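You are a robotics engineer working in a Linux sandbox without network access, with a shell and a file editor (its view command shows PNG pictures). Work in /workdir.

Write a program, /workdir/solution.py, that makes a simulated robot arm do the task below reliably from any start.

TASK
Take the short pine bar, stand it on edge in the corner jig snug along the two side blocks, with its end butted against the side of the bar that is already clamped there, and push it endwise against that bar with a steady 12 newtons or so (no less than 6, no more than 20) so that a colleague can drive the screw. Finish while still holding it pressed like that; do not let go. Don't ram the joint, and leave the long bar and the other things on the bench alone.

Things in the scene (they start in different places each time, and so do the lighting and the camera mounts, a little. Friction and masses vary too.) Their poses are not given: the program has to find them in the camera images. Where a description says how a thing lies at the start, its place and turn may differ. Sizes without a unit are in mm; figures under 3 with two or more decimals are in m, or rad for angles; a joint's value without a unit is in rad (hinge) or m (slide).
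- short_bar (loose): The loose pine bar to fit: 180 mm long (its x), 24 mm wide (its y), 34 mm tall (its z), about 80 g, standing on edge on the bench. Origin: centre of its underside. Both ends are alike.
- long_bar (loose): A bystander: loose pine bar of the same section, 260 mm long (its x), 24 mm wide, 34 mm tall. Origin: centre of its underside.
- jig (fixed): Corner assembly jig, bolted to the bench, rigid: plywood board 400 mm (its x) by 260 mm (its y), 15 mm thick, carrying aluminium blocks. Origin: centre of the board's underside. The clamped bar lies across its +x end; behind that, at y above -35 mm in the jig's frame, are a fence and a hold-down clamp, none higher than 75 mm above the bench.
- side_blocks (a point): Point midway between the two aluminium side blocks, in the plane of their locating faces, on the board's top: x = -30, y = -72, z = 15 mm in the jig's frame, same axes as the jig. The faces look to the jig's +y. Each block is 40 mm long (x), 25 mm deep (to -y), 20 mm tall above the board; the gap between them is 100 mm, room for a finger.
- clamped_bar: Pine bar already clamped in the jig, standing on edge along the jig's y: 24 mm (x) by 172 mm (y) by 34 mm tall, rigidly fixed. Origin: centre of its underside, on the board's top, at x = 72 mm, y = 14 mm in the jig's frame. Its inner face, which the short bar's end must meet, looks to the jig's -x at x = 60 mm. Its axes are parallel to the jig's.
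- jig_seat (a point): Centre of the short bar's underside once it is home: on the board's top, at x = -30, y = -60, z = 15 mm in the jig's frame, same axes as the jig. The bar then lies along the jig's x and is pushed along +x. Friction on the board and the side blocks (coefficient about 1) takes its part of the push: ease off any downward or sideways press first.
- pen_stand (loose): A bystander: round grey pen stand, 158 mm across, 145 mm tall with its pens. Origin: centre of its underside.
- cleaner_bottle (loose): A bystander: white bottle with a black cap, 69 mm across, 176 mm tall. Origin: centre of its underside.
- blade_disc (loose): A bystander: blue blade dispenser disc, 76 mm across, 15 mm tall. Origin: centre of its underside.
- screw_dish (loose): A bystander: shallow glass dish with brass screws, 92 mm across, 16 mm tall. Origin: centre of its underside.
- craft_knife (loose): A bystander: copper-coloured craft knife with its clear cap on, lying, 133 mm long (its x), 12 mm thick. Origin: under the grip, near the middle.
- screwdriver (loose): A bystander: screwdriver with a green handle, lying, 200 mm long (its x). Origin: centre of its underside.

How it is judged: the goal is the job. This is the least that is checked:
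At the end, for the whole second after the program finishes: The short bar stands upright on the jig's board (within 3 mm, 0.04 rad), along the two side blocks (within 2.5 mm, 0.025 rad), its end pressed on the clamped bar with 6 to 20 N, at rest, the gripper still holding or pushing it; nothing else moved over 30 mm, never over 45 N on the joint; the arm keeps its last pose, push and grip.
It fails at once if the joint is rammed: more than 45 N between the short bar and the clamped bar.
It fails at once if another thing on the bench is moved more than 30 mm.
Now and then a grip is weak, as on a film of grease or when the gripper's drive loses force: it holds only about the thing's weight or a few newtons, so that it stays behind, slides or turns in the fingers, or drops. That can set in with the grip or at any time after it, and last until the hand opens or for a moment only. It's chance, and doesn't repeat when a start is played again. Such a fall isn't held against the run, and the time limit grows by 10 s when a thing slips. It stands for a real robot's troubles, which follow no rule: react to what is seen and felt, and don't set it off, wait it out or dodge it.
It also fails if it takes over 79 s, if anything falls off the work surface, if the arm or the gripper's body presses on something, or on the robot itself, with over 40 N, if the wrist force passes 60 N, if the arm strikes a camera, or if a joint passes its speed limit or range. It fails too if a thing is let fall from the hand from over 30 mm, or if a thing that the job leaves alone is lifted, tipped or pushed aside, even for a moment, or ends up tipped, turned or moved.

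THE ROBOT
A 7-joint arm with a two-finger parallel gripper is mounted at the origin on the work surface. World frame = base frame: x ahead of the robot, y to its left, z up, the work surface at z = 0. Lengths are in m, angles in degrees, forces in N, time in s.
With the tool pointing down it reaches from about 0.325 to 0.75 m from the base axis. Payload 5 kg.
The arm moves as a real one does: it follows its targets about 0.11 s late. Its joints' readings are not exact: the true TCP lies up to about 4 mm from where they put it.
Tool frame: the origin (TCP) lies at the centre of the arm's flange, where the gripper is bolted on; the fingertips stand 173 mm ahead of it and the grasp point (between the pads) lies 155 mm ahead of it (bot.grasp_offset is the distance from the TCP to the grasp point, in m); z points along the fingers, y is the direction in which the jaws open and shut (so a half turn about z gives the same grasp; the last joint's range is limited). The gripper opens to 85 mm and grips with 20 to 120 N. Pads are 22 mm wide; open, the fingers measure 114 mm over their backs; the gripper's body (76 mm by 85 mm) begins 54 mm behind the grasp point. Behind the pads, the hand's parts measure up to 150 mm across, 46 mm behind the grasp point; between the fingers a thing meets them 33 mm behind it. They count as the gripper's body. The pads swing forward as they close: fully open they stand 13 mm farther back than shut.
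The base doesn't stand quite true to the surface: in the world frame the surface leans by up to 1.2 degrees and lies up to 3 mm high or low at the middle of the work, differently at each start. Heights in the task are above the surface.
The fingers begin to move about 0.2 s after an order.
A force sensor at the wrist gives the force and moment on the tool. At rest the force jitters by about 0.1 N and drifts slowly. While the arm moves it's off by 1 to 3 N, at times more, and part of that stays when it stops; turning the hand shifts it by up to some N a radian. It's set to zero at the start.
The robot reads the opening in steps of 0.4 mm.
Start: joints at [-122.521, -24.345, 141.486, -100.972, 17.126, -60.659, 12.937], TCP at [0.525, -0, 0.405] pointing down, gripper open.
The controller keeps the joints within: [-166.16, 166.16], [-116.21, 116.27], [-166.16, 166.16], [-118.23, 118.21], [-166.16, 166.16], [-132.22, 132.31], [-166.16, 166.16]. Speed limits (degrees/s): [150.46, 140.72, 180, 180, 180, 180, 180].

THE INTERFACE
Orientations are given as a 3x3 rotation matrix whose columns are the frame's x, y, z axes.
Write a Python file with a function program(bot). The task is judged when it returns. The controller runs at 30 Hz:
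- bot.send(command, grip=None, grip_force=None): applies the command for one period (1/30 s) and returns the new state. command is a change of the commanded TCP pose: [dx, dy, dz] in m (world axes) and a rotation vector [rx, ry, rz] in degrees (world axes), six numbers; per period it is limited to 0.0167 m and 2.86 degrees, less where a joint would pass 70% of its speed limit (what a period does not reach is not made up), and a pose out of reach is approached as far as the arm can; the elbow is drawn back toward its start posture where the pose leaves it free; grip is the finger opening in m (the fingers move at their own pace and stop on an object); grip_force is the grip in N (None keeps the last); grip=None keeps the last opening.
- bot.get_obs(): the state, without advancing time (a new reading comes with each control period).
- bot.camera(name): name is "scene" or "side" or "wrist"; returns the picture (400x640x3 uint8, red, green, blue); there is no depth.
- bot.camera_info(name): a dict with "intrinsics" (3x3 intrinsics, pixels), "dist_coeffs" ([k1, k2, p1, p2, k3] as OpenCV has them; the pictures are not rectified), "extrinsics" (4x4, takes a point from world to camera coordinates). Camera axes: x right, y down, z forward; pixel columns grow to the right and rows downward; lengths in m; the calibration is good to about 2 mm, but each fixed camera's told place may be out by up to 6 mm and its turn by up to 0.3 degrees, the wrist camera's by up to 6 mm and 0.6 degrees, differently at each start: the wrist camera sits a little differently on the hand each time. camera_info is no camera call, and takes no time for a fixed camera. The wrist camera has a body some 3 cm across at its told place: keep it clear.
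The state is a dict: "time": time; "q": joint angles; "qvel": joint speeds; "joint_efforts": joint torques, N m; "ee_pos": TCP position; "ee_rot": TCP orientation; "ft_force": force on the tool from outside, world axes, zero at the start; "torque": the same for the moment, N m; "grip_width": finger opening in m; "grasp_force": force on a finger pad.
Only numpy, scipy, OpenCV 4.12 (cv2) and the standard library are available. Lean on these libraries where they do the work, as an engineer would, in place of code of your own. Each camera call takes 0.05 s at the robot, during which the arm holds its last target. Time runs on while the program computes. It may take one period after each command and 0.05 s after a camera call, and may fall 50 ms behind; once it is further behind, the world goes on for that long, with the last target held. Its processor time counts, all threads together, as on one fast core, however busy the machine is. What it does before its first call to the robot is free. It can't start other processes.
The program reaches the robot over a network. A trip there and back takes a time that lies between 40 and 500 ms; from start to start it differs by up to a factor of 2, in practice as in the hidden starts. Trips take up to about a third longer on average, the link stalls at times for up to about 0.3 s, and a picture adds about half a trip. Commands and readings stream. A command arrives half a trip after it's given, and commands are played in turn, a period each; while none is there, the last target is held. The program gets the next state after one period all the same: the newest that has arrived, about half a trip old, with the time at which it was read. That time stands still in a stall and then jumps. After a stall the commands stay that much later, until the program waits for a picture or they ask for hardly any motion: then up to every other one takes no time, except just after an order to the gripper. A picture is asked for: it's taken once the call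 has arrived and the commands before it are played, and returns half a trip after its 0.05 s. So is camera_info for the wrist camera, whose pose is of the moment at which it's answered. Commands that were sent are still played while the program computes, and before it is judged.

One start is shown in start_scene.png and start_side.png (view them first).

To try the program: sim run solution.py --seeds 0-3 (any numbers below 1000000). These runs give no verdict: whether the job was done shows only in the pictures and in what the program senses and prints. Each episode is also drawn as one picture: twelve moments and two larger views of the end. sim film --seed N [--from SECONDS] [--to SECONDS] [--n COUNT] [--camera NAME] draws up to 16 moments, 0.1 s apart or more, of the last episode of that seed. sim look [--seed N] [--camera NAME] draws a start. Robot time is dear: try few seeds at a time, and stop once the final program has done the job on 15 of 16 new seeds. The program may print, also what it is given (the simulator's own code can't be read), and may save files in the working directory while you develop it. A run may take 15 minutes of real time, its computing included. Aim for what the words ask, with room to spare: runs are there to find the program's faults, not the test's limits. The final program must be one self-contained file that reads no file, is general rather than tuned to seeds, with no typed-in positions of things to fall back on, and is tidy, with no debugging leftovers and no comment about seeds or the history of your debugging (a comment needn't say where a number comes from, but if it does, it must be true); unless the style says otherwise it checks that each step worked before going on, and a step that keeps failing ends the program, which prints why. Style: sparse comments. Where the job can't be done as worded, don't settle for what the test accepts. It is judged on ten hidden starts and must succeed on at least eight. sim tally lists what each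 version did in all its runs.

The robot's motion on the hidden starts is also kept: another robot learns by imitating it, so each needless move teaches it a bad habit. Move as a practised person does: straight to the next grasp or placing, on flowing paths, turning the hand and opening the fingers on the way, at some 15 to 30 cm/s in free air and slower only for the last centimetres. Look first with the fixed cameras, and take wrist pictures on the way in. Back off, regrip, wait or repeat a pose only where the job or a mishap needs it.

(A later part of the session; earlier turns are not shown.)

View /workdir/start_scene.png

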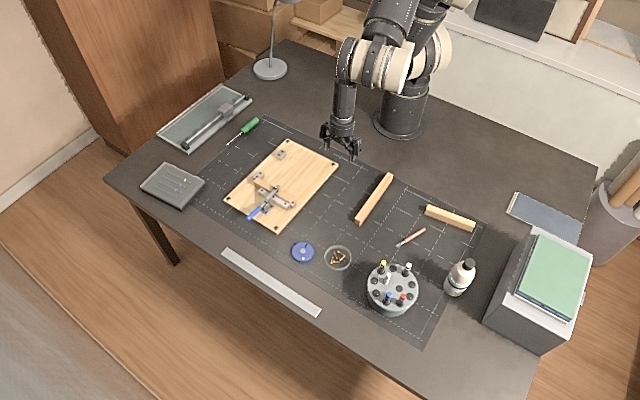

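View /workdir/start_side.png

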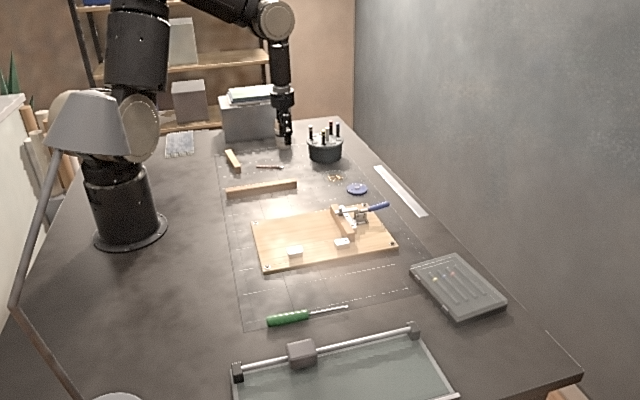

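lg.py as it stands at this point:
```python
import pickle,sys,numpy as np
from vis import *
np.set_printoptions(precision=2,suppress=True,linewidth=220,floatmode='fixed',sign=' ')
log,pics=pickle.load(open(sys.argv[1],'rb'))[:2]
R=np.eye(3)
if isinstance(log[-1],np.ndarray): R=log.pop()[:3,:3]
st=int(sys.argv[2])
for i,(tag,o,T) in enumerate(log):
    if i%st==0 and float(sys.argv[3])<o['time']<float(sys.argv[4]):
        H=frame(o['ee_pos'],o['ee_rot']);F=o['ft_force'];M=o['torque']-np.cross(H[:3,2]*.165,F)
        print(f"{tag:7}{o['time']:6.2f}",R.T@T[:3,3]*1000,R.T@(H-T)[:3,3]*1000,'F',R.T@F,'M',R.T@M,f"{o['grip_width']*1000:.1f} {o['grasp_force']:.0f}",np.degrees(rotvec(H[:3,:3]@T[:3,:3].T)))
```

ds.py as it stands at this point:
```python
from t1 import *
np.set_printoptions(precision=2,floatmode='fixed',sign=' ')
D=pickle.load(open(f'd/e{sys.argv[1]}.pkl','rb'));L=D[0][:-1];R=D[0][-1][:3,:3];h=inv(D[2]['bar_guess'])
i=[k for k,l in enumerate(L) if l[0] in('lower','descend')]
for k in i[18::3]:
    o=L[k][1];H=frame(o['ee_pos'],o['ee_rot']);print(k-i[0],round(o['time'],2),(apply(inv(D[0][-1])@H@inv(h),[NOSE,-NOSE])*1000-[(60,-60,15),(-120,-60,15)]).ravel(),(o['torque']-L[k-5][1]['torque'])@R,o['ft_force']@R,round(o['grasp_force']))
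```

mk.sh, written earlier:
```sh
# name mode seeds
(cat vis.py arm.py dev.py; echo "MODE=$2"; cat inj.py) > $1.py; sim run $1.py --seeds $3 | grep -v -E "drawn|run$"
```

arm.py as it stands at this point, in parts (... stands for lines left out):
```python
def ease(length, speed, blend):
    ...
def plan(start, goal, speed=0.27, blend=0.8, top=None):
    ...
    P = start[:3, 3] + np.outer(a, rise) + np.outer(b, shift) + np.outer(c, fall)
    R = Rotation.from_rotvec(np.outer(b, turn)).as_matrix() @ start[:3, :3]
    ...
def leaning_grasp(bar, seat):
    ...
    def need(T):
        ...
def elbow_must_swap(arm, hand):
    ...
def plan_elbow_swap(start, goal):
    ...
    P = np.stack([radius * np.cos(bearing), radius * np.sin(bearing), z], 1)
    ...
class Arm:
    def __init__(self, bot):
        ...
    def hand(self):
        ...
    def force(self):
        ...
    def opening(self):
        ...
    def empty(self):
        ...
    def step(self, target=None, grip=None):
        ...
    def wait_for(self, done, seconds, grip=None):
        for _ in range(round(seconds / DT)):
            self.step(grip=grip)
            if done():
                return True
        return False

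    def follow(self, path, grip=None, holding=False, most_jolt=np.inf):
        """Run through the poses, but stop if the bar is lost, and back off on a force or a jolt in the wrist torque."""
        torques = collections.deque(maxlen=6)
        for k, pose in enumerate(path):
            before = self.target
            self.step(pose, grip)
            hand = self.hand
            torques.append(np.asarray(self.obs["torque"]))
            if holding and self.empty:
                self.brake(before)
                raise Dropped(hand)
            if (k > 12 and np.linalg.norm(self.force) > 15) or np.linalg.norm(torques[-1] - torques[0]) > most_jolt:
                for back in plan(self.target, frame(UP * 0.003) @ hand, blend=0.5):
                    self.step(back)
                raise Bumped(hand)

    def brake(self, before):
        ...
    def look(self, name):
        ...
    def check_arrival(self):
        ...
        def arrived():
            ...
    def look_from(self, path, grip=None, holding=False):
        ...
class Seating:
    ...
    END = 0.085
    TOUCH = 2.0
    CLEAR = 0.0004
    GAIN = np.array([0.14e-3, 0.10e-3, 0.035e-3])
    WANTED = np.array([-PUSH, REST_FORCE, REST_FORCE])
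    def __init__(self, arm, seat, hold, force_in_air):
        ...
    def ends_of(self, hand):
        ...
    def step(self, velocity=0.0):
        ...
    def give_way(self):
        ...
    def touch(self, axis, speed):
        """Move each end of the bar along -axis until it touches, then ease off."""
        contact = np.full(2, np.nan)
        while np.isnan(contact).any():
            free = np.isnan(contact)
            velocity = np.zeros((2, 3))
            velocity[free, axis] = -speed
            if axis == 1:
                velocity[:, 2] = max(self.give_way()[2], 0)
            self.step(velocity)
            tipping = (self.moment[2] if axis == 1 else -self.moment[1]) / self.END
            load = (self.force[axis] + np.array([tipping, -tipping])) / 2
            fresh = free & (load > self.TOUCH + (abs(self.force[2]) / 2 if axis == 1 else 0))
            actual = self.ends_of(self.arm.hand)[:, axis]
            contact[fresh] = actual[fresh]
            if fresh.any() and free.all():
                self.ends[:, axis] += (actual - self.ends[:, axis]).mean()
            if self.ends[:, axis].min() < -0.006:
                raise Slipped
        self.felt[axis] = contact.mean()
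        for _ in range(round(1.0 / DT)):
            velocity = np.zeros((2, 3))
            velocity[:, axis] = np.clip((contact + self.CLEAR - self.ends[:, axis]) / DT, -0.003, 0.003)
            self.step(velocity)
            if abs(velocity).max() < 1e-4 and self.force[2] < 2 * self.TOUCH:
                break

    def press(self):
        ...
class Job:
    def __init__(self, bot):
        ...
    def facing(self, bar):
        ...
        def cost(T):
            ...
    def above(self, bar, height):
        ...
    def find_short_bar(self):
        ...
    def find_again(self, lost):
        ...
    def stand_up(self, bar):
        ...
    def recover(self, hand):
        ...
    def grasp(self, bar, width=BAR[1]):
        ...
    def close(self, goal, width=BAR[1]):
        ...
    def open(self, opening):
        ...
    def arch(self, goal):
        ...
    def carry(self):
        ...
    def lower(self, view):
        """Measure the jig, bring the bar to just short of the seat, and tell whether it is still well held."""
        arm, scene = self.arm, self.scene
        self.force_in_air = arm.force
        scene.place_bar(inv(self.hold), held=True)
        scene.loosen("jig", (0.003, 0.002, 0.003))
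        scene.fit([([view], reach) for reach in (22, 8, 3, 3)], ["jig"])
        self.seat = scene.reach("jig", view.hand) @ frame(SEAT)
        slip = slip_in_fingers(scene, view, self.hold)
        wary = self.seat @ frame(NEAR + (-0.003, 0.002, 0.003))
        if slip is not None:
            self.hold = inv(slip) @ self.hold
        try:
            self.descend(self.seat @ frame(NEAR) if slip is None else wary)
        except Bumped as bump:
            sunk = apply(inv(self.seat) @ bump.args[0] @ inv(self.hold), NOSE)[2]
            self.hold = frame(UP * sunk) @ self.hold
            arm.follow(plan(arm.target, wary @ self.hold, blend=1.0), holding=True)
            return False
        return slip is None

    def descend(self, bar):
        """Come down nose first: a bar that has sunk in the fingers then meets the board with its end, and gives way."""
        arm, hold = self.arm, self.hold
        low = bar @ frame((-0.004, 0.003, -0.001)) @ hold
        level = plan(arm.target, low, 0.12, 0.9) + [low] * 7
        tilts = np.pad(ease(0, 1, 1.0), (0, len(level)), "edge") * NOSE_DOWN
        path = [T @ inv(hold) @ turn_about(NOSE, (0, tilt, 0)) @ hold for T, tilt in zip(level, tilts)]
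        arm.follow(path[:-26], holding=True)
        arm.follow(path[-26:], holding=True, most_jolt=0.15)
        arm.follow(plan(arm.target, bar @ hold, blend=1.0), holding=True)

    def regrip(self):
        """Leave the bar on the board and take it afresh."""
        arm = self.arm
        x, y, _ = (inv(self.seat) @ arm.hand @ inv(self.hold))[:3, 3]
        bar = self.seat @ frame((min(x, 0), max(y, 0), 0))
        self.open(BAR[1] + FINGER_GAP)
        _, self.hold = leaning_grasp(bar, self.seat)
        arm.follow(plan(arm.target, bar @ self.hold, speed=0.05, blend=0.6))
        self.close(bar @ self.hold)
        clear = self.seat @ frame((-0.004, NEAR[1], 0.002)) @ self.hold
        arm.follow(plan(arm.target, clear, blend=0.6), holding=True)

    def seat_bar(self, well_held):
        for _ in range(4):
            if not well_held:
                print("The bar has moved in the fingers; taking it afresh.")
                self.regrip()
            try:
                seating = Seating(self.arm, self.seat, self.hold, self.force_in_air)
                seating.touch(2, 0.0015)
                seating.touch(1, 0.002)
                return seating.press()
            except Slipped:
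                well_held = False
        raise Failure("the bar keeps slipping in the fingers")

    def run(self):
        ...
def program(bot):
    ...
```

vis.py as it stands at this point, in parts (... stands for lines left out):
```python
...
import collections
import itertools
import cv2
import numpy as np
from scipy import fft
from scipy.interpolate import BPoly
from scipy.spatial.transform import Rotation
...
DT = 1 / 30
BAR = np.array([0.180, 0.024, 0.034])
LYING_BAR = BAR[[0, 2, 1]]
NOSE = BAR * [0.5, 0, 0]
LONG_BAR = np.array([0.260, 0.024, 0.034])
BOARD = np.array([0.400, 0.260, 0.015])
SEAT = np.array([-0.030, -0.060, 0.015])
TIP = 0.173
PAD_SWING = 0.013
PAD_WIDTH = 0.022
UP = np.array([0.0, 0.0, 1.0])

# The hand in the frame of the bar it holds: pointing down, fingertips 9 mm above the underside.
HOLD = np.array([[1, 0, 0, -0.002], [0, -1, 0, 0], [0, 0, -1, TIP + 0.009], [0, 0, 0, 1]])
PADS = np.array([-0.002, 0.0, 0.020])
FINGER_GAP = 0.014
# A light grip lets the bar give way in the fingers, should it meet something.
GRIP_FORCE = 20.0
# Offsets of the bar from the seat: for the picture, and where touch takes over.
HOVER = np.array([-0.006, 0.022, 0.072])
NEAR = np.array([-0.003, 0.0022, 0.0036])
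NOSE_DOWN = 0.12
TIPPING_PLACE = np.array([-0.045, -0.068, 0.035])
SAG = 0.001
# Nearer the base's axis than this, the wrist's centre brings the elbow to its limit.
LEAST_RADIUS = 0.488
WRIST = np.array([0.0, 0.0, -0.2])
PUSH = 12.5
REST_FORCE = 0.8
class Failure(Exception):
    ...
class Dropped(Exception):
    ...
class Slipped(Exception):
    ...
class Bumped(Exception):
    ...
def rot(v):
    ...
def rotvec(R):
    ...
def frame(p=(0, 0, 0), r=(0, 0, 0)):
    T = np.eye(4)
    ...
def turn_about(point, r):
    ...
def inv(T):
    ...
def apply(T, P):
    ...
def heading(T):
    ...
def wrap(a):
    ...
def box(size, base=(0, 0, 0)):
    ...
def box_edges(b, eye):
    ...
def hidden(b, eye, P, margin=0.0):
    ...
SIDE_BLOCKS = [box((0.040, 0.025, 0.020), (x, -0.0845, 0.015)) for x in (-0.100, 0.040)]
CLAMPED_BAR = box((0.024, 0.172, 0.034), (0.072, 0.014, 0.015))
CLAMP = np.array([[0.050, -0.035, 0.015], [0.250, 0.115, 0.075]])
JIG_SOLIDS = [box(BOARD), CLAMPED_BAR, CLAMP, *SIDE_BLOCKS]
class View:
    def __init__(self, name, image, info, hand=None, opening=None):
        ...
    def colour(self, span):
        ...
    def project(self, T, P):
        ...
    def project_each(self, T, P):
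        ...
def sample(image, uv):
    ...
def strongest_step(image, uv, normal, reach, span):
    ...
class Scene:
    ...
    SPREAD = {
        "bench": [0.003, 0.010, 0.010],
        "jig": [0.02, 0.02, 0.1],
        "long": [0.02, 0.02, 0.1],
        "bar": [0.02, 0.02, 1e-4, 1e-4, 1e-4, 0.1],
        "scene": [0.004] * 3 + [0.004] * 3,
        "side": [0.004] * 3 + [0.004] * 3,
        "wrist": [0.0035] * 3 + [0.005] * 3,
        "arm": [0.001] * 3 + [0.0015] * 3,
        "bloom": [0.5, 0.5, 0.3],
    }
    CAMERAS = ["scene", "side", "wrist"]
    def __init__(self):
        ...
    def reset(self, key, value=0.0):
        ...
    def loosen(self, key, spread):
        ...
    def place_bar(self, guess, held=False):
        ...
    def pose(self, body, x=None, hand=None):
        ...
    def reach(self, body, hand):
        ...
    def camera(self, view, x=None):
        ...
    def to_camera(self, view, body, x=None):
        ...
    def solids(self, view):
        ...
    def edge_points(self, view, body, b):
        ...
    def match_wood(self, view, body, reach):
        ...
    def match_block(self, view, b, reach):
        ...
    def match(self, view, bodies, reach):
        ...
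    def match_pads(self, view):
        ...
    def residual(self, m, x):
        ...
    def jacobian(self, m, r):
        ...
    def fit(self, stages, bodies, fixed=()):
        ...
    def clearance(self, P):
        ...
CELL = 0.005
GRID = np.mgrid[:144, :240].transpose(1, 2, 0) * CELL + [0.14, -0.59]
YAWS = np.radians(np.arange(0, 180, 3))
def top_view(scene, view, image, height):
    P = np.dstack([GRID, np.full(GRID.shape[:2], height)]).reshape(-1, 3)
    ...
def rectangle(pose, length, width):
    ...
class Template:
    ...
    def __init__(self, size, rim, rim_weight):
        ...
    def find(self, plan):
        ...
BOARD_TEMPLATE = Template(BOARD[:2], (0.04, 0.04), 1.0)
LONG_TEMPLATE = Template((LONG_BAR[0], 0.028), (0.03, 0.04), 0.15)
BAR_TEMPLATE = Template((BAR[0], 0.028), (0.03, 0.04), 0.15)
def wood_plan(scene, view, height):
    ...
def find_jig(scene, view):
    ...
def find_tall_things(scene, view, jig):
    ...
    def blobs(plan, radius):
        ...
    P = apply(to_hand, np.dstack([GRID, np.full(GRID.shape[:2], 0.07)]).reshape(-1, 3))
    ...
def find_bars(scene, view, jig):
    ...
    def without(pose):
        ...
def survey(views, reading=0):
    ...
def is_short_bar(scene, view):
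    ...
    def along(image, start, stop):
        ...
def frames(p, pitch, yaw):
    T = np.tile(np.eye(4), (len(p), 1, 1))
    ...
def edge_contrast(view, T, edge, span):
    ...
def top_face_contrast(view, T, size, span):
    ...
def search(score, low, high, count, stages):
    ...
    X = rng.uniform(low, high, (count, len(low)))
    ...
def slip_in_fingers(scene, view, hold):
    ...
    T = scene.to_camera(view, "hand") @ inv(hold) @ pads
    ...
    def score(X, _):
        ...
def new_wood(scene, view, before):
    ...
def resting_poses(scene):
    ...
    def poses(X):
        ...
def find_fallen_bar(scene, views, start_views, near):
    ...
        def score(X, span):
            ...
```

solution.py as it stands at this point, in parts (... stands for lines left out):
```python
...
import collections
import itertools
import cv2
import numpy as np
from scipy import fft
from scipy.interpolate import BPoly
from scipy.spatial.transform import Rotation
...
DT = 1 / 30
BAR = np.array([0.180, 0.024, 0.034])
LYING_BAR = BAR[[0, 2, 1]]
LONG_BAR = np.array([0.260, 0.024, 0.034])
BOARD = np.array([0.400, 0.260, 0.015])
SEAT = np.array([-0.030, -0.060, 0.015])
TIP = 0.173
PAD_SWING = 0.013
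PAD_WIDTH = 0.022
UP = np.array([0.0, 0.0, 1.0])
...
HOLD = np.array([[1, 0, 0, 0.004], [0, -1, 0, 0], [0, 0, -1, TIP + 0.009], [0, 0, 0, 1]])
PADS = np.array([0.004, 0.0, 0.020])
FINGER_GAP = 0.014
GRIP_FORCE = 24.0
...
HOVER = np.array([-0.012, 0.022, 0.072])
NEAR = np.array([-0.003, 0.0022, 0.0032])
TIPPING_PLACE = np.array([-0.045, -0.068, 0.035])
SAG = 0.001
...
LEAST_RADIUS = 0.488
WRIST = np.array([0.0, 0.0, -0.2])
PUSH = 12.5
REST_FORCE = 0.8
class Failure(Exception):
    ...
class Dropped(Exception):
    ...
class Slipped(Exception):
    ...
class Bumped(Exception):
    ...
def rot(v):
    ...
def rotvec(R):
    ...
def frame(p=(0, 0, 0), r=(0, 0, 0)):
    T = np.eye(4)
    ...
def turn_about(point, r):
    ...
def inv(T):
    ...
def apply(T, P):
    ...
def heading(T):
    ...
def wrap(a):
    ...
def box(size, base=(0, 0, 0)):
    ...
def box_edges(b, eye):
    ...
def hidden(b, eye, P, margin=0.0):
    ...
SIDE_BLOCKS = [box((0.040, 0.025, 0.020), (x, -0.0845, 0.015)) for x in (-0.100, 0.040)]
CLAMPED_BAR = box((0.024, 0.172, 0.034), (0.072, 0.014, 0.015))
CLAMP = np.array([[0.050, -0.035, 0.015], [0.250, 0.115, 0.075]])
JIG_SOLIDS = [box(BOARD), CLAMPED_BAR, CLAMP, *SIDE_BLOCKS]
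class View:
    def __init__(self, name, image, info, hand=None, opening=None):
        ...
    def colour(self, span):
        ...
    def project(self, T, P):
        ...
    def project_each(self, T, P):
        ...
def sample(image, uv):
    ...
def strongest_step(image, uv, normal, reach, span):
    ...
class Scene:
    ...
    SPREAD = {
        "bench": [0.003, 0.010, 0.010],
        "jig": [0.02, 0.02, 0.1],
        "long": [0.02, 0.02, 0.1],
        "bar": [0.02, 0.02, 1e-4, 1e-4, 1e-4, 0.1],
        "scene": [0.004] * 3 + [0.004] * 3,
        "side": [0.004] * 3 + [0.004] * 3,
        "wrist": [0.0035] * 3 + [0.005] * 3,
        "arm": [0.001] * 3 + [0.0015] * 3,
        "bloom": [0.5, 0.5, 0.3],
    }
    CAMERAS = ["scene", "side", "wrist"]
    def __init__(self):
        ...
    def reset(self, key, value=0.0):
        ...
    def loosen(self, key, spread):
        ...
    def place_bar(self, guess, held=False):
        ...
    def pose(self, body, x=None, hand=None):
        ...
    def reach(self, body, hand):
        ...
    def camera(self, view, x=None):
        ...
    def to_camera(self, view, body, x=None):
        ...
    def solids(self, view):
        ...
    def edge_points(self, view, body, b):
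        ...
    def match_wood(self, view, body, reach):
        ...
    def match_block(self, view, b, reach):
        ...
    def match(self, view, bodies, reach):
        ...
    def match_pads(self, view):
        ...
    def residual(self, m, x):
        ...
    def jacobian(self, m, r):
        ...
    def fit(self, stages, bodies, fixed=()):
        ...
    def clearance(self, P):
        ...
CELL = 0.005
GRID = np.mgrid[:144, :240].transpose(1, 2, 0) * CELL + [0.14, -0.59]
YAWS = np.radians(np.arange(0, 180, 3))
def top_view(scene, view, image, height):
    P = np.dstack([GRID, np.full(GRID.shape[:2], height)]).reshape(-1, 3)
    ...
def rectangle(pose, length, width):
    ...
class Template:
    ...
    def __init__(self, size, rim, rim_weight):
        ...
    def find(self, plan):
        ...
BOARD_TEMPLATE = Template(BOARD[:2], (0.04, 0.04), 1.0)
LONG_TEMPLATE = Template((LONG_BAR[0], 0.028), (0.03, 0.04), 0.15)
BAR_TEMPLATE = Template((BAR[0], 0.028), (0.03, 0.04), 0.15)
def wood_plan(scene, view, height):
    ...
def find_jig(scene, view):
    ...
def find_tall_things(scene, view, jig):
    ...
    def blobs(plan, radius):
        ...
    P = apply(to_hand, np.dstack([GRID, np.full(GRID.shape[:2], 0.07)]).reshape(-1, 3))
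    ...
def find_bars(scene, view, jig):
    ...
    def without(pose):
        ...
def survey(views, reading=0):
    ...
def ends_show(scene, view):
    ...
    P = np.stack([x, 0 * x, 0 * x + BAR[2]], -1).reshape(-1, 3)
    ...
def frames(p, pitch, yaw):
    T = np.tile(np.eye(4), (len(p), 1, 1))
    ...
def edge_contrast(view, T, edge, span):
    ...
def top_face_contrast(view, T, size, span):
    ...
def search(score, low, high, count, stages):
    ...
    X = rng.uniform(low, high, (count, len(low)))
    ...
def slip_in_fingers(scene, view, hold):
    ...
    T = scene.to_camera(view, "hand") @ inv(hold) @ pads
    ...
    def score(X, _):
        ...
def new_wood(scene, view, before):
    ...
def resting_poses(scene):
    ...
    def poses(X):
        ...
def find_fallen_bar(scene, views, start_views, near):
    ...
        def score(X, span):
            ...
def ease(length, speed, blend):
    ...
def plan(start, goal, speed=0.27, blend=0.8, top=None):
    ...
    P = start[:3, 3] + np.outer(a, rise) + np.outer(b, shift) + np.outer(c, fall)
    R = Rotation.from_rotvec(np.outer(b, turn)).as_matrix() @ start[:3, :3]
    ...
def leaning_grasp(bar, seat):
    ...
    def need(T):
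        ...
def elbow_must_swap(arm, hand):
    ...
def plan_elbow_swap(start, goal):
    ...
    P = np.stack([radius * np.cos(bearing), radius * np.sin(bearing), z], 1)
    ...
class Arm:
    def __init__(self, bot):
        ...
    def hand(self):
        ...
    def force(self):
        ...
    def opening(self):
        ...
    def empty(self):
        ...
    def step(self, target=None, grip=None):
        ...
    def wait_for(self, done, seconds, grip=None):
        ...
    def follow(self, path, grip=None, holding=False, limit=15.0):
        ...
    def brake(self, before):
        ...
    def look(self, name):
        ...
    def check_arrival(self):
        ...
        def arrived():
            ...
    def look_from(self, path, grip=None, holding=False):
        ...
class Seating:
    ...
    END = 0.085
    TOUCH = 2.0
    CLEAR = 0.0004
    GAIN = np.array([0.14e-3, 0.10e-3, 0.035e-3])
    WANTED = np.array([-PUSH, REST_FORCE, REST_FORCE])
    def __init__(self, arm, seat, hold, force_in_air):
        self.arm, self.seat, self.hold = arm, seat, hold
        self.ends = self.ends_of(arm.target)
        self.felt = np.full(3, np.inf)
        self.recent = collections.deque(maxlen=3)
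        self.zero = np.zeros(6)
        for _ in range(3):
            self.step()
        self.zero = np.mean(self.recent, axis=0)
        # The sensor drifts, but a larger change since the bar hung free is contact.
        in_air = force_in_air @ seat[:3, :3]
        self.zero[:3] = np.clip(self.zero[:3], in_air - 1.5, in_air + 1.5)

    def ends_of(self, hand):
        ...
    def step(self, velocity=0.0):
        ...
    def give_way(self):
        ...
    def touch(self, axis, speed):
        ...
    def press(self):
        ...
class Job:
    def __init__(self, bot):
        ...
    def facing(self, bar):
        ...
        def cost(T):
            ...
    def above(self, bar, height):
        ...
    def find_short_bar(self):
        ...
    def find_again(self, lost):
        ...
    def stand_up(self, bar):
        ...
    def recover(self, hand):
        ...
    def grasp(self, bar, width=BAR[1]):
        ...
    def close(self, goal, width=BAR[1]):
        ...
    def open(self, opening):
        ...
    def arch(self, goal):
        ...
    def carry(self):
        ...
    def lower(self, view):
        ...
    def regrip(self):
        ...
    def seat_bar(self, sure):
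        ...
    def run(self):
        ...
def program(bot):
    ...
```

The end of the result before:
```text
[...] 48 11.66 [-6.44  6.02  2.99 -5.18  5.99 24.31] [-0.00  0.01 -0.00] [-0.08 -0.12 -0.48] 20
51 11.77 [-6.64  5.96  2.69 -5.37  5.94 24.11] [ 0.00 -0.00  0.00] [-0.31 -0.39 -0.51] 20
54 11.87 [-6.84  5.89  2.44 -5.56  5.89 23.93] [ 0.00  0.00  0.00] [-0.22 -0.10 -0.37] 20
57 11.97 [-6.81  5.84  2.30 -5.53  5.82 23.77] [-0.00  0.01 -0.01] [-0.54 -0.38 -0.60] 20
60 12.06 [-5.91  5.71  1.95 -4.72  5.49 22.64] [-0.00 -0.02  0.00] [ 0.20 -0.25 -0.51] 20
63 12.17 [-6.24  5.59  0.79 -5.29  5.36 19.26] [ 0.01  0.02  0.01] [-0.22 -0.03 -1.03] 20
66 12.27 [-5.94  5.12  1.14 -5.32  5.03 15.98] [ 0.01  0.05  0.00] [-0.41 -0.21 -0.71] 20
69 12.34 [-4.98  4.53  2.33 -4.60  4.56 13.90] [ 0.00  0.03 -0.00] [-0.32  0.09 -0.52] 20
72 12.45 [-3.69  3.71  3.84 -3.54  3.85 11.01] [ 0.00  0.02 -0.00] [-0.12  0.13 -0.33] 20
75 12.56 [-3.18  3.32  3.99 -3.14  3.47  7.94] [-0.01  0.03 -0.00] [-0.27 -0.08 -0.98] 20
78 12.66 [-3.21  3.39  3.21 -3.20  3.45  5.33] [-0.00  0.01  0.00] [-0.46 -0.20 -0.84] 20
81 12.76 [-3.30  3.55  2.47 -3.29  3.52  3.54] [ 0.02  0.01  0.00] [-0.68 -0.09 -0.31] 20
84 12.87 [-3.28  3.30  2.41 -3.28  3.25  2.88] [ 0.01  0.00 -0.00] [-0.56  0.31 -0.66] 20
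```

```bash
cd /workdir; python lg.py d/e8771.pkl 6 13.3 33.5 | cut -c1-7,8-13,28-37,62-150
```

```text
touch   13.43.70  204.7 [-0.55  0.17 -0.68] M [-0.03 -0.09  0.00] 23.8 20 [ 0.02 -0.06  0.00]
touch   13.63.70  204.4 [-0.26  0.18 -0.86] M [-0.03 -0.05 -0.00] 23.8 20 [ 0.02 -0.05 -0.00]
touch   13.82.69  204.1 [-0.08  0.14 -0.69] M [-0.03 -0.01  0.00] 23.8 20 [ 0.01 -0.02 -0.00]
touch   14.03.69  203.8 [-0.23  0.16 -0.70] M [-0.03 -0.04 -0.00] 23.8 20 [ 0.00 -0.02 -0.00]
touch   14.22.69  203.5 [-0.10  0.27 -0.66] M [-0.05 -0.02  0.00] 23.8 20 [ 0.00 -0.02 -0.01]
touch   14.43.69  203.2 [-0.13  0.27 -0.72] M [-0.04 -0.02  0.00] 23.8 20 [ 0.00 -0.01 -0.01]
touch   14.63.69  202.9 [-0.29  0.32 -0.56] M [-0.05 -0.05  0.00] 23.8 20 [ 0.00 -0.01 -0.01]
touch   14.83.69  202.6 [-0.20  0.29 -0.60] M [-0.06 -0.04 -0.01] 23.8 20 [-0.00 -0.01 -0.01]
touch   15.03.69  202.3 [-0.35  0.17 -0.35] M [-0.03 -0.06 -0.00] 23.8 20 [-0.00 -0.01 -0.02]
touch   15.23.69  202.0 [-0.24  0.24  2.05] M [ 0.00 -0.03 -0.00] 23.8 20 [-0.00 -0.01 -0.02]
touch   15.43.69  201.7 [-0.56  0.81  2.32] M [-0.01 -0.03 -0.01] 23.8 21 [-0.00 -0.01 -0.02]
touch   15.62.69  201.4 [-0.69 -0.08  2.32] M [ 0.02 -0.06 -0.01] 23.8 21 [-0.00 -0.02 -0.01]
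touch   15.82.69  201.1 [-0.29 -0.44  2.63] M [-0.02 -0.01 -0.02] 23.8 21 [-0.00 -0.03 -0.00]
touch   16.02.69  200.8 [-0.23 -1.09  2.70] M [-0.01 -0.04 -0.01] 23.8 21 [-0.00 -0.03 -0.00]
touch   16.23.69  200.5 [-0.29 -1.26  2.34] M [ 0.02 -0.05 -0.00] 23.8 22 [ 0.00 -0.03 -0.00]
touch   16.43.69  200.2 [-0.25 -1.20  2.39] M [-0.00 -0.05 -0.00] 23.8 22 [ 0.01 -0.02  0.00]
touch   16.62.69  199.9 [-0.41 -0.99  2.34] M [-0.03 -0.08 -0.01] 23.8 22 [ 0.01 -0.02 -0.00]
touch   16.62.69  199.8 [-0.41 -0.99  2.34] M [-0.03 -0.08 -0.01] 23.8 22 [ 0.01 -0.02 -0.00]
touch   17.01.69  199.5 [-0.62 -1.13  2.54] M [ 0.01 -0.07 -0.01] 23.8 22 [ 0.01 -0.02  0.00]
touch   17.23.69  199.2 [-0.22 -0.43  2.57] M [ 0.00 -0.06  0.00] 23.8 22 [ 0.01 -0.03  0.00]
touch   17.43.69  198.9 [-0.29 -0.47  2.56] M [ 0.01 -0.08 -0.00] 23.8 23 [ 0.01 -0.02 -0.00]
touch   17.62.69  198.6 [-0.43 -0.29  2.31] M [ 0.04 -0.08  0.00] 23.8 23 [ 0.01 -0.02 -0.00]
touch   17.83.69  198.3 [-0.12 -0.26  2.27] M [ 0.06 -0.05 -0.00] 23.8 23 [ 0.01 -0.02 -0.00]
touch   18.03.69  198.0 [-0.47  0.11  2.31] M [ 0.08 -0.06 -0.00] 23.8 24 [ 0.01 -0.02 -0.00]
touch   18.23.69  197.7 [-0.40  0.04  2.38] M [ 0.05 -0.05 -0.02] 23.8 24 [ 0.01 -0.02 -0.00]
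touch   18.43.69  197.4 [-0.41  0.45  2.49] M [ 0.02 -0.08 -0.01] 23.8 24 [ 0.01 -0.02 -0.00]
touch   18.62.69  197.1 [-0.37  0.32  2.31] M [ 0.08 -0.07 -0.00] 23.8 24 [ 0.01 -0.02 -0.00]
touch   18.81.69  196.8 [-0.41  0.64  2.31] M [ 0.08 -0.08 -0.00] 23.8 25 [ 0.01 -0.02 -0.00]
touch   18.92.69  196.6 [-0.32  0.11  2.23] M [ 0.10 -0.06 -0.01] 23.8 25 [ 0.01 -0.02 -0.00]
touch   19.23.69  196.3 [-0.41  0.39  2.40] M [ 0.07 -0.03 -0.01] 23.8 25 [ 0.01 -0.02  0.00]
touch   19.43.69  196.0 [-0.31  0.34  2.54] M [ 0.04 -0.07 -0.01] 23.8 25 [ 0.01 -0.02  0.00]
open    19.62.69  195.8 [-0.49  0.60  2.73] M [ 0.10 -0.10 -0.00] 23.8 26 [ 0.01 -0.02 -0.00]
open    19.81.69  195.8 [-0.31  0.63  2.71] M [ 0.10 -0.09 -0.01] 23.8 26 [ 0.01 -0.02 -0.00]
regrip  20.01.69  196.0 [-0.19  0.07  0.31] M [-0.02 -0.04  0.00] 36.6 0 [ 0.01 -0.02  0.00]
regrip  20.23.69  198.4 [-0.39 -0.08  0.28] M [ 0.00 -0.07  0.00] 38.1 0 [ 0.00 -0.02 -0.00]
regrip  20.43.68  200.1 [-0.02  0.05 -0.30] M [-0.01 -0.00  0.00] 38.1 0 [ 0.05  0.01 -0.08]
regrip  20.63.68  200.3 [-0.21 -0.24 -0.14] M [ 0.02 -0.04  0.00] 38.1 0 [ 0.03 -0.10 -0.05]
close   20.82.68  200.3 [-0.36  0.26  0.12] M [-0.04 -0.06  0.00] 38.1 0 [ 0.03 -0.07  0.00]
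close   21.02.68  200.8 [-0.29 -0.00  0.09] M [-0.00 -0.05 -0.00] 25.6 0 [ 0.02 -0.05  0.00]
regrip  21.23.68  202.0 [-0.14  0.08 -0.83] M [-0.02 -0.03  0.00] 23.8 20 [ 0.01 -0.02  0.00]
regrip  21.43.69  203.3 [-0.29  0.09 -1.28] M [-0.02 -0.05  0.00] 23.8 20 [-0.01 -0.00  0.01]
regrip  21.62.69  203.6 [-0.04  0.44 -0.89] M [-0.07 -0.01 -0.00] 23.8 20 [ 0.01 -0.06 -0.02]
touch   21.83.69  203.5 [-0.02  0.12 -1.00] M [-0.02  0.00 -0.00] 23.8 20 [ 0.01 -0.06 -0.01]
touch   22.03.69  203.2 [-0.30  0.02 -1.15] M [-0.01 -0.05  0.01] 23.8 20 [ 0.01 -0.05  0.01]
touch   22.23.69  202.9 [-0.20  0.05 -0.83] M [-0.01 -0.04 -0.00] 23.8 20 [-0.00  0.01  0.03]
touch   22.43.69  202.6 [-0.12  0.04 -0.82] M [-0.01 -0.02  0.00] 23.8 20 [ 0.00  0.05  0.04]
touch   22.61.69  202.3 [-0.40  0.32 -0.73] M [-0.06 -0.07  0.01] 23.8 20 [ 0.00  0.00  0.02]
touch   22.83.69  202.0 [-0.52  0.23 -0.80] M [-0.04 -0.09  0.00] 23.8 20 [-0.01 -0.01  0.01]
touch   23.03.69  201.7 [-0.37  0.36 -0.93] M [-0.06 -0.06  0.01] 23.8 20 [-0.01 -0.01  0.01]
touch   23.23.69  201.4 [-0.59  0.06 -0.99] M [-0.02 -0.10  0.00] 23.8 20 [-0.01 -0.01  0.01]
touch   23.43.69  201.1 [-0.40  0.04 -0.77] M [-0.01 -0.07 -0.00] 23.8 20 [ 0.00 -0.01  0.02]
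touch   23.63.69  200.8 [-0.46  0.15 -0.77] M [-0.03 -0.07  0.01] 23.8 20 [ 0.01 -0.01 -0.00]
touch   23.83.69  200.5 [-0.22 -0.03 -0.67] M [-0.00 -0.04  0.00] 23.8 20 [ 0.01 -0.00 -0.01]
touch   24.03.69  200.2 [-0.64  0.01  2.10] M [ 0.05 -0.02 -0.00] 23.8 20 [ 0.01 -0.00 -0.01]
touch   24.23.69  199.9 [-0.72  0.51  2.10] M [ 0.09 -0.04  0.00] 23.8 20 [ 0.01 -0.02 -0.01]
touch   24.43.69  200.1 [-0.56  0.16  2.11] M [ 0.08 -0.07 -0.02] 23.8 20 [ 0.00 -0.01 -0.00]
touch   24.62.69  199.9 [-1.35 -0.51  1.81] M [ 0.07 -0.10 -0.02] 23.8 21 [-0.02  0.09  0.01]
touch   24.82.69  199.8 [ 0.26 -0.28  1.68] M [ 0.00 -0.06  0.00] 23.8 21 [-0.02  0.07  0.04]
touch   25.02.69  199.6 [-0.33  0.10 -0.82] M [-0.02 -0.05 -0.00] 23.8 20 [-0.01  0.09  0.01]
touch   25.23.69  199.5 [-0.34 -0.05  1.75] M [ 0.02 -0.06 -0.01] 23.8 21 [-0.01  0.07  0.01]
touch   25.43.69  199.3 [ 0.17 -0.67  1.84] M [ 0.06 -0.05  0.00] 23.8 21 [-0.01  0.07  0.01]
touch   25.63.69  199.2 [ 0.31 -0.67  1.73] M [ 0.01 -0.06 -0.00] 23.8 21 [-0.01  0.08  0.01]
touch   25.83.69  199.0 [ 0.44 -0.96  1.59] M [ 0.03 -0.03 -0.01] 23.8 21 [-0.01  0.08  0.01]
touch   26.03.69  198.9 [ 0.19 -0.28  1.85] M [ 0.07 -0.08  0.01] 23.8 21 [-0.01  0.09  0.00]
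touch   26.23.69  198.7 [ 0.38  0.36  1.84] M [ 0.05 -0.03  0.01] 23.8 21 [-0.01  0.09  0.00]
touch   26.43.69  198.5 [ 0.03  0.71  1.88] M [ 0.05 -0.05  0.00] 23.8 20 [-0.01  0.09  0.00]
touch   26.63.69  198.4 [-0.08  0.96  1.66] M [ 0.03 -0.06  0.01] 23.8 20 [-0.01  0.09  0.00]
touch   26.83.69  198.2 [-0.10  0.85  1.61] M [ 0.06 -0.05  0.01] 23.8 20 [-0.01  0.09 -0.00]
touch   27.01.69  198.1 [ 0.05  0.90  1.64] M [ 0.06 -0.03  0.01] 23.8 20 [-0.02  0.09  0.00]
touch   27.23.69  197.9 [ 0.13  0.82  1.74] M [ 0.07 -0.03  0.00] 23.8 20 [-0.02  0.08  0.00]
open    27.42.69  197.8 [ 0.31  1.11  1.61] M [ 0.02 -0.01  0.00] 23.8 20 [-0.01  0.08  0.00]
open    27.61.69  197.8 [ 0.37  0.81  1.65] M [ 0.01 -0.01  0.00] 23.8 20 [ 0.00 -0.01 -0.01]
regrip  27.82.69  197.8 [-0.39  0.18 -0.04] M [-0.03 -0.05 -0.00] 37.3 0 [ 0.01 -0.04 -0.00]
regrip  28.02.68  198.9 [-0.25  0.30 -0.28] M [-0.05 -0.03 -0.01] 38.1 0 [ 0.15 -0.67 -0.01]
regrip  28.23.67  200.0 [-0.21  0.09 -0.06] M [-0.03 -0.02 -0.00] 38.1 0 [ 0.21 -0.86 -0.18]
regrip  28.43.67  200.3 [-0.26  0.15 -0.41] M [-0.03 -0.05 -0.00] 38.1 0 [ 0.02 -0.16  0.00]
close   28.62.67  200.3 [-0.47 -0.10  0.09] M [ 0.00 -0.08 -0.00] 38.1 0 [-0.01  0.03  0.02]
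close   28.82.66  200.6 [-0.03  0.04  0.21] M [-0.01 -0.01 -0.00] 37.3 0 [ 0.01 -0.02  0.02]
regrip  29.03.66  201.3 [ 0.05 -0.04 -0.85] M [-0.00  0.01 -0.00] 23.8 20 [ 0.01 -0.03  0.01]
regrip  29.23.68  202.7 [-0.33 -0.01 -0.47] M [-0.01 -0.06  0.00] 23.8 20 [ 0.01 -0.02 -0.01]
regrip  29.43.69  203.5 [-0.29 -0.06 -0.75] M [-0.00 -0.04 -0.00] 23.8 20 [ 0.00 -0.05 -0.03]
seat_bar 29.68.69  203.F [-0.16  0.12 -0.88] M [-0.03 -0.03  0.00] 23.8 20 [ 0.01 -0.09  0.00]
touch   29.83.69  203.3 [ 0.00 -0.29 -0.71] M [ 0.03 -0.00 -0.00] 23.8 20 [ 0.01 -0.06  0.00]
touch   30.03.69  203.0 [-0.22 -0.15 -0.76] M [ 0.01 -0.04  0.00] 23.8 20 [ 0.01 -0.04  0.00]
touch   30.23.69  202.7 [-0.33 -0.25 -0.55] M [ 0.04 -0.06 -0.00] 23.8 20 [-0.01  0.02  0.02]
touch   30.31.69  202.5 [-0.30 -0.17 -0.90] M [ 0.02 -0.05  0.00] 23.8 20 [-0.01  0.05  0.03]
touch   30.62.69  202.4 [-0.26 -0.11 -0.74] M [ 0.02 -0.04  0.00] 23.8 20 [-0.01 -0.01  0.01]
touch   30.68.69  202.2 [-0.22 -0.15 -0.67] M [ 0.02 -0.03  0.00] 23.8 20 [-0.01 -0.01  0.01]
touch   31.03.69  201.9 [-0.52 -0.33 -0.98] M [ 0.05 -0.09  0.00] 23.8 20 [ 0.00 -0.02  0.02]
touch   31.22.69  201.6 [-0.28 -0.19 -0.75] M [ 0.03 -0.05  0.00] 23.8 20 [ 0.00 -0.02  0.02]
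touch   31.43.69  201.3 [-0.34 -0.14 -0.96] M [ 0.01 -0.06  0.01] 23.8 20 [ 0.01 -0.01  0.01]
touch   31.63.69  201.0 [-0.26 -0.08 -0.98] M [ 0.01 -0.05  0.00] 23.8 20 [ 0.01 -0.01 -0.01]
touch   31.82.69  200.7 [-0.37 -0.10 -0.97] M [ 0.01 -0.06  0.00] 23.8 20 [ 0.01 -0.01 -0.01]
touch   32.03.69  200.4 [-0.31  0.03 -1.02] M [-0.01 -0.05 -0.00] 23.8 20 [ 0.01 -0.01 -0.01]
touch   32.23.69  200.1 [-0.21  1.85 11.26] M [ 0.09 -0.08 -0.00] 23.8 21 [ 0.01 -0.01 -0.01]
touch   32.42.69  201.0 [-2.88  1.61 14.14] M [ 0.10 -0.03 -0.02] 23.8 22 [ 0.01 -0.00 -0.00]
touch   32.61.69  201.0 [-3.35  0.84 10.08] M [ 0.06 -0.04 -0.02] 23.8 21 [ 0.01 -0.00  0.00]
touch   32.83.69  201.0 [-3.34  0.90 10.27] M [ 0.06 -0.04 -0.02] 23.8 21 [ 0.01 -0.00  0.00]
touch   33.03.69  201.0 [-3.36  1.07  9.97] M [ 0.02 -0.04 -0.02] 23.8 21 [ 0.01 -0.00  0.00]
touch   33.23.69  201.0 [-3.59  1.05 10.14] M [ 0.02 -0.08 -0.02] 23.8 21 [ 0.01 -0.00  0.00]
touch   33.42.09  201.0 [-3.30  0.92 10.21] M [ 0.05 -0.03 -0.02] 23.8 21 [ 0.01 -0.00 -0.00]
```

```bash
cd /workdir; python - <<'E'
s=open('arm.py').read()
a=s.index("    def follow");b=s.index("    def brake")
s=s[:a]+'''    def follow(self, path, grip=None, holding=False, most_upward=np.inf):
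        """Run through the poses, but stop if the bar is lost, and back off if something is met."""
        for k, pose in enumerate(path):
            before = self.target
            self.step(pose, grip)
            hand = self.hand
            if holding and self.empty:
                self.brake(before)
                raise Dropped(hand)
            # The force of closing takes the first periods to fade.
            if (k > 12 and np.linalg.norm(self.force) > 15) or self.force[2] > most_upward:
                for back in plan(self.target, frame(UP * 0.003) @ hand, blend=0.5):
                    self.step(back)
                raise Bumped(hand)

'''+s[b:]
a=s.index("        wary = self.seat");b=s.index("    def regrip")
s=s[:a]+'''        if slip is not None:
            self.hold = inv(slip) @ self.hold
        try:
            self.descend(self.seat @ frame(NEAR if slip is None else WARY))
        except Bumped:
            return False
        return slip is None

    def descend(self, bar):
        """Come down nose first: a bar that has sunk in the fingers then meets the board with its end, and gives way."""
        arm, hold = self.arm, self.hold
        low = bar @ frame((-0.004, 0.003, -0.0007)) @ hold
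        level = plan(arm.target, low, 0.12, 0.9) + [low] * 7
        tilts = np.pad(ease(0, 1, 1.0), (0, len(level)), "edge") * NOSE_DOWN
        path = [T @ inv(hold) @ turn_about(NOSE, (0, tilt, 0)) @ hold for T, tilt in zip(level, tilts)]
        try:
            arm.follow(path[:-22], holding=True)
            arm.follow(path[-22:], holding=True, most_upward=self.force_in_air[2] + 1.9)
        except Bumped as bump:
            sunk = apply(inv(self.seat) @ bump.args[0] @ inv(hold), NOSE)[2]
            self.hold = frame(UP * min(sunk, 0.014)) @ hold
            arm.follow(plan(arm.target, self.seat @ frame(WARY) @ self.hold, blend=1.0), holding=True)
            raise
        arm.follow(plan(arm.target, bar @ hold, blend=1.0), holding=True)

'''+s[b:]
s=s.replace('''        contact = np.full(2, np.nan)
''','''        contact, floor = np.full(2, np.nan), -0.006
''').replace('''            if self.ends[:, axis].min() < -0.006:
''','''            if axis == 2 and self.force[2] > 1.5:
                floor = max(floor, actual.min() - 0.003)
            if self.ends[:, axis].min() < floor:
''')
s=s.replace('''    def seat_bar(self, well_held):
        for _ in range(4):''','''    def seat_bar(self, well_held):
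        for _ in range(6):''')
open('arm.py','w').write(s)
s=open('vis.py').read()
s=s.replace("for the picture, and where touch takes over.","for the picture, where touch takes over, and to set it down after a slip.")
s=s.replace("NOSE_DOWN =","WARY = np.array([-0.006, 0.004, 0.0065])\nNOSE_DOWN =")
open('vis.py','w').write(s)
E
cat vis.py arm.py dev.py > e1.py
(sh mk.sh i1 "('slip',0,0.004,0,1)" 20 > o1.txt & sh mk.sh i2 "('slip',0,0.008,0,1)" 1003 > o2.txt & sh mk.sh i3 "('slip',0,0.011,0)" 22 > o3.txt & sh mk.sh i4 "('slip',0,0.002,0.2)" 125 > o4.txt; wait); cat o1.txt o2.txt o3.txt o4.txt
```

```text
seed 20: ran (20.27 s, 1.02 s of it while the program computed)
  peaks (forces smoothed over 0.04 s; joint_speed as a share of its limit): {'wrist_N': 40.67, 'joint_speed': 0.32}
  printed:
    log 56729
    touch 12.5 [-3.    2.2   4.35 -3.    2.2   4.61] [-1.78 -0.77  0.42] [ 0.08 -0.2   0.01]
    touch 15.3 [-3.    0.48  4.35 -3.   -0.06  4.61] [-0.94  2.97 -1.95] [ 0.11 -0.28 -0.18]
    press 17.6 [ 1.16  0.09  4.21  1.16 -0.45  4.47] [-12.3    0.61   1.25] [ 0.12 -0.39  0.17]
    The bar is seated and held against the clamped bar with 12.3 N.
    after [-10.88   2.14   1.91] [-11.07   2.14   1.83] [-10.48   5.39   2.6 ]
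    qmax [152.  50. 162. 117.  60.  61.  75.] {'find_short_bar': 5, 'grasp': 6, 'close': 13, 'carry': 5, 'descend': 4, 'seat_bar': 39, 'touch': 41, 'press': 11, 'after': 12}
seed 1003: ran (27.23 s, 0.61 s of it while the program computed)
  peaks (forces smoothed over 0.04 s; joint_speed as a share of its limit): {'wrist_N': 17.74, 'joint_speed': 0.19}
  printed:
    log 44548
    EXC Bumped descend 12.4
    The bar has moved in the fingers; taking it afresh.
    touch 17.6 [-4.    2.2  -0.53 -4.    2.2  -0.6 ] [-0.83  0.16  2.15] [-0.02 -0.02 -0.01]
    touch 20.3 [-4.   -0.09 -0.53 -4.   -0.6  -0.6 ] [0.32 7.91 1.5 ] [ 0.01 -0.03 -0.1 ]
    press 24.6 [ 1.86 -0.24 -0.45  1.86 -0.75 -0.52] [-12.02   1.4    2.3 ] [-0.05 -0.25  0.13]
    The bar is seated and held against the clamped bar with 12.0 N.
    after [-11.83   1.73   1.52] [-12.07   1.49   1.28] [-11.53   1.93   1.63]
    qmax [158.  60. 159. 101.  27.  73.  18.] {'find_short_bar': 2, 'grasp': 1, 'close': 18, 'carry': 19, 'descend': 3, 'open': 1, 'regrip': 2, 'seat_bar': 1, 'touch': 11, 'press': 12, 'after': 12}
seed 22: ran (24.63 s, 0.77 s of it while the program computed)
  peaks (forces smoothed over 0.04 s; joint_speed as a share of its limit): {'wrist_N': 20.19, 'joint_speed': 0.19}
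  printed:
    log 59360
    The bar has moved in the fingers; taking it afresh.
    touch 17.1 [-4.    2.2  -0.5  -4.    2.2  -0.58] [-0.2  -0.22  1.67] [-0.02  0.03 -0.01]
    touch 18.4 [-4.    1.61 -0.5  -4.    1.53 -0.57] [1.06 6.17 0.1 ] [-0.03  0.01  0.09]
    press 21.8 [ 2.69  1.08 -0.44  2.69  0.99 -0.51] [-11.53   1.21   2.59] [-0.02 -0.21  0.1 ]
    The bar is seated and held against the clamped bar with 11.5 N.
    after [-11.96   0.91   1.97] [-12.23   0.88   1.46] [-11.89   1.15   1.97]
    qmax [163.  58. 159. 112.  29.  61.  30.] {'find_short_bar': 1, 'grasp': 1, 'close': 17, 'carry': 16, 'descend': 1, 'open': 1, 'regrip': 14, 'seat_bar': 1, 'touch': 21, 'press': 12, 'after': 12}
seed 125: ran (30.32 s, 1.0 s of it while the program computed)
  peaks (forces smoothed over 0.04 s; joint_speed as a share of its limit): {'wrist_N': 20.94, 'joint_speed': 0.27}
  printed:
    log 27599
    The bar has moved in the fingers; taking it afresh.
    touch 18.3 [-4.    2.2  -0.56 -4.    2.2  -0.55] [-2.46 -0.22 11.21] [-0.15  0.12  0.01]
    touch 20.2 [-4.   -0.05 -0.32 -4.   -0.11 -0.32] [-1.46  8.38 -0.85] [-0.02  0.01  0.18]
    press 27.7 [ 2.36  0.83 -0.12  2.36  0.77 -0.11] [-12.83   1.94   1.03] [-0.01 -0.1   0.23]
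    The bar is seated and held against the clamped bar with 12.8 N.
    after [-12.9    1.43  -0.2 ] [-13.19   1.14  -0.2 ] [-12.84   1.61   0.13]
    qmax [154.  55. 162. 115.  36.  65.  13.] {'find_short_bar': 3, 'grasp': 3, 'close': 17, 'carry': 4, 'descend': 2, 'open': 2, 'regrip': 9, 'seat_bar': 1, 'touch': 21, 'press': 13, 'after': 13}
```

```bash
cd /workdir; python ds.py 56729 | tail -16; python lg.py d/e56729.pkl 3 11.2 19 | cut -c1-7,8-13,28-37,62-150 | head -24
```

```text
39 10.44 [-7.65  6.65  7.73 -6.31  6.52 29.64] [ 0.01 -0.02  0.00] [ 0.33  0.04 -0.54] 20
42 10.54 [-6.93  6.50  5.51 -5.64  6.26 27.06] [ 0.02  0.00 -0.00] [ 0.64 -0.07 -1.04] 20
45 10.62 [-6.61  6.01  4.58 -5.34  5.86 25.92] [-0.00  0.01 -0.00] [ 0.49  0.23 -0.73] 20
48 10.74 [-6.62  5.21  3.94 -5.36  5.28 25.19] [ 0.01 -0.01  0.01] [ 0.53  0.03 -0.14] 20
51 10.84 [-6.70  4.83  3.73 -5.44  5.00 24.98] [ 0.07 -0.03  0.01] [ 0.13  0.44  0.99] 20
54 10.93 [-6.68  4.91  3.61 -5.42  5.05 24.88] [-0.08  0.07 -0.02] [-0.23  0.05  1.73] 20
57 11.04 [-6.70  5.07  3.44 -5.43  5.13 24.76] [-0.21 -0.01 -0.04] [-0.41 -0.54  2.45] 20
60 11.14 [-6.69  5.17  3.29 -5.42  5.17 24.63] [-0.03  0.00  0.01] [-0.71 -0.42  2.97] 20
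63 11.21 [-6.36  5.30  3.24 -5.11  5.24 24.38] [ 0.16  0.08  0.02] [-0.79  0.20  3.78] 20
66 11.32 [-6.01  4.67  2.31 -4.97  4.61 21.64] [ 0.31 -0.20  0.06] [ 0.57  1.16  2.80] 20
69 11.44 [-6.25  3.96  1.99 -5.56  3.93 17.75] [ 0.01  0.07  0.01] [-0.01  0.22  1.99] 20
72 11.54 [-5.12  3.80  2.78 -4.74  3.76 14.41] [-0.16  0.23 -0.04] [ 0.49 -0.34 -0.50] 20
75 11.64 [-3.96  3.68  3.59 -3.80  3.60 11.25] [-0.03  0.01 -0.01] [ 0.16  0.35 -0.49] 20
78 11.72 [-3.36  3.45  3.99 -3.29  3.37  8.92] [-0.01  0.03  0.01] [ 0.46  0.03 -0.66] 20
81 11.84 [-2.99  2.97  4.10 -2.98  2.92  6.36] [ 0.06  0.25 -0.05] [ 0.98  0.76  2.53] 20
84 11.9 [-2.94  2.70  4.01 -2.93  2.65  5.41] [ 0.06  0.24 -0.05] [ 1.21  0.77  3.43] 20
descend 11.28.10  198.0] F [ 0.02  0.78  3.23] M [-0.03 -0.44  0.06] 23.8 20 [-0.07  3.56  0.00]
descend 11.35.57  197.2] F [ 0.96  1.03  2.70] M [-0.01 -0.40  0.10] 23.8 20 [-0.13  4.14 -0.02]
descend 11.47.94  196.5 [ 0.06  0.12  1.28] M [ 0.00 -0.24  0.02] 23.8 20 [-0.13  3.71 -0.02]
descend 11.57.18  196.0 [ 0.46 -0.09 -0.18] M [ 0.01 -0.12  0.00] 23.8 20 [-0.05  2.82 -0.01]
descend 11.68.32  195.8 [ 0.48  0.51 -0.60] M [-0.08 -0.08  0.03] 23.8 20 [ 0.01  1.93  0.01]
descend 11.78.37  195.7 [ 0.11  0.32 -0.76] M [-0.05 -0.12  0.02] 23.8 20 [ 0.03  1.14  0.01]
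descend 11.88.38  195.7 [ 1.30  0.96  2.87] M [-0.09  0.20 -0.01] 23.8 20 [ 0.02  0.57  0.00]
seat_bar 11.92.38  195.F [  2.02   7.68  27.79] M [-0.01  0.16 -0.01] 23.8 23 [ 0.01  0.35  0.00]
touch   12.07.38  195.6 [  0.78   9.95  39.28] M [ 0.10  0.13 -0.00] 23.8 25 [ 0.03  0.09 -0.00]
touch   12.18.38  196.4 [-0.82  6.79 31.68] M [ 0.03  0.14 -0.03] 23.8 24 [ 0.04 -0.00 -0.00]
touch   12.26.38  196.5 [-1.25  6.35 25.84] M [ 0.05  0.14 -0.03] 23.8 23 [ 0.05 -0.10 -0.00]
touch   12.36.38  196.5 [-0.69  8.64 33.45] M [ 0.13  0.20 -0.03] 23.8 24 [ 0.05 -0.11 -0.01]
touch   12.47.38  196.5 [-0.22  0.58  0.74] M [-0.05  0.04 -0.02] 23.8 20 [ 0.00 -0.15 -0.00]
touch   12.57.58  196.5 [ 0.09  0.33 -0.54] M [-0.05 -0.09  0.01] 23.8 20 [-0.02 -0.09 -0.02]
touch   12.65.78  196.5 [ 0.02 -0.06 -0.92] M [ 0.01 -0.11  0.00] 23.8 20 [-0.03 -0.02 -0.02]
touch   12.77.98  196.5 [ 0.14 -0.08 -0.57] M [ 0.01 -0.08  0.00] 23.8 20 [-0.03  0.01 -0.02]
touch   12.86.18  196.5 [-0.02  0.19 -0.88] M [-0.03 -0.13  0.01] 23.8 20 [-0.02  0.01 -0.01]
touch   12.97.38  196.5 [ 0.03  0.29 -0.77] M [-0.04 -0.12  0.01] 23.8 20 [-0.01 -0.01 -0.00]
touch   13.07.58  196.5 [ 0.08  0.23 -0.78] M [-0.03 -0.11  0.00] 23.8 20 [-0.00 -0.02 -0.01]
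touch   13.16.78  196.5 [-0.19  0.30 -0.98] M [-0.05 -0.15  0.01] 23.8 20 [-0.00 -0.01 -0.01]
touch   13.28.98  196.5 [ 0.02  0.32 -0.87] M [-0.05 -0.12  0.01] 23.8 20 [-0.01 -0.00 -0.01]
touch   13.35.18  196.5 [-0.16  0.33 -0.96] M [-0.05 -0.15  0.01] 23.8 20 [-0.01 -0.00 -0.01]
touch   13.45.38  196.5 [-0.06  0.31 -0.78] M [-0.05 -0.14  0.01] 23.8 20 [-0.01 -0.00 -0.01]
touch   13.55.58  196.5 [ 0.03  0.56 -0.74] M [-0.08 -0.12  0.02] 23.8 20 [-0.00 -0.01 -0.01]
```

```bash
cd /workdir; python - <<'E'
s=open('arm.py').read()
s=s.replace('''        try:
            arm.follow(path[:-22], holding=True)
            arm.follow(path[-22:], holding=True, most_upward=self.force_in_air[2] + 1.9)
''','''        levelling = plan(path[-1], bar @ hold, blend=1.0)
        try:
            arm.follow(path[:-22], holding=True)
            # The readings lag, so the nose is still watched as the levelling begins.
            arm.follow(path[-22:] + levelling[:8], holding=True, most_upward=self.force_in_air[2] + 1.9)
''').replace("        arm.follow(plan(arm.target, bar @ hold, blend=1.0), holding=True)\n","        arm.follow(levelling[8:], holding=True)\n")
s=s.replace('''        self.zero[:3] = np.clip(''','''        if self.zero[2] > in_air[2] + 5:
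            raise Slipped
        self.zero[:3] = np.clip(''')
open('arm.py','w').write(s)
E
cat vis.py arm.py > solution.py; awk 'length>120' solution.py
(sh mk.sh i1 "('slip',0,0.004,0,1)" 20 > o1.txt & sim run solution.py --seeds 1004-1006 > o2.txt; wait); cat o1.txt o2.txt
```

```text
seed 20: ran (25.6 s, 0.99 s of it while the program computed)
  peaks (forces smoothed over 0.04 s; joint_speed as a share of its limit): {'wrist_N': 23.98, 'joint_speed': 0.32}
  printed:
    log 28983
    EXC Bumped descend 12.25
    The bar has moved in the fingers; taking it afresh.
    touch 17.4 [-4.    2.2  -0.6  -4.    2.2  -0.61] [ 0.22 -0.13  0.27] [0.03 0.03 0.  ]
    touch 19.9 [-4.    0.69 -0.6  -4.    0.29 -0.61] [-1.12  7.45 -0.7 ] [-0.03  0.02 -0.09]
    press 22.9 [ 1.18  0.5  -0.7   1.18  0.1  -0.7 ] [-11.41   1.19   1.44] [-0.   -0.25  0.13]
    The bar is seated and held against the clamped bar with 11.4 N.
    after [-11.4    1.44   0.88] [-11.59   1.25   0.67] [-11.33   1.51   1.06]
    qmax [152.  50. 162. 117.  60.  61.  75.] {'find_short_bar': 5, 'grasp': 6, 'close': 12, 'carry': 6, 'descend': 3, 'open': 1, 'regrip': 1, 'seat_bar': 1, 'touch': 25, 'press': 11, 'after': 12}
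seed 1004: ran (28.77 s, 1.61 s of it while the program computed)
  peaks (forces smoothed over 0.04 s; joint_speed as a share of its limit): {'wrist_N': 17.13, 'joint_speed': 0.23}
  printed:
    The bar has moved in the fingers; taking it afresh.
    The bar is seated and held against the clamped bar with 11.4 N.
seed 1005: ran (33.26 s, 0.71 s of it while the program computed)
  peaks (forces smoothed over 0.04 s; joint_speed as a share of its limit): {'wrist_N': 22.36, 'joint_speed': 0.41}
  printed:
    The bar has moved in the fingers; taking it afresh.
    The bar is seated and held against the clamped bar with 11.8 N.
seed 1006: ran (21.92 s, 1.3 s of it while the program computed)
  peaks (forces smoothed over 0.04 s; joint_speed as a share of its limit): {'wrist_N': 12.22, 'joint_speed': 0.34}
  printed:
    The bar is seated and held against the clamped bar with 12.0 N.
seed 1004 drawn, picture: /workdir/pics/film_79_1004.png
seed 1005 drawn, picture: /workdir/pics/film_79_1005.png
seed 1006 drawn, picture: /workdir/pics/film_79_1006.png
3 run
```

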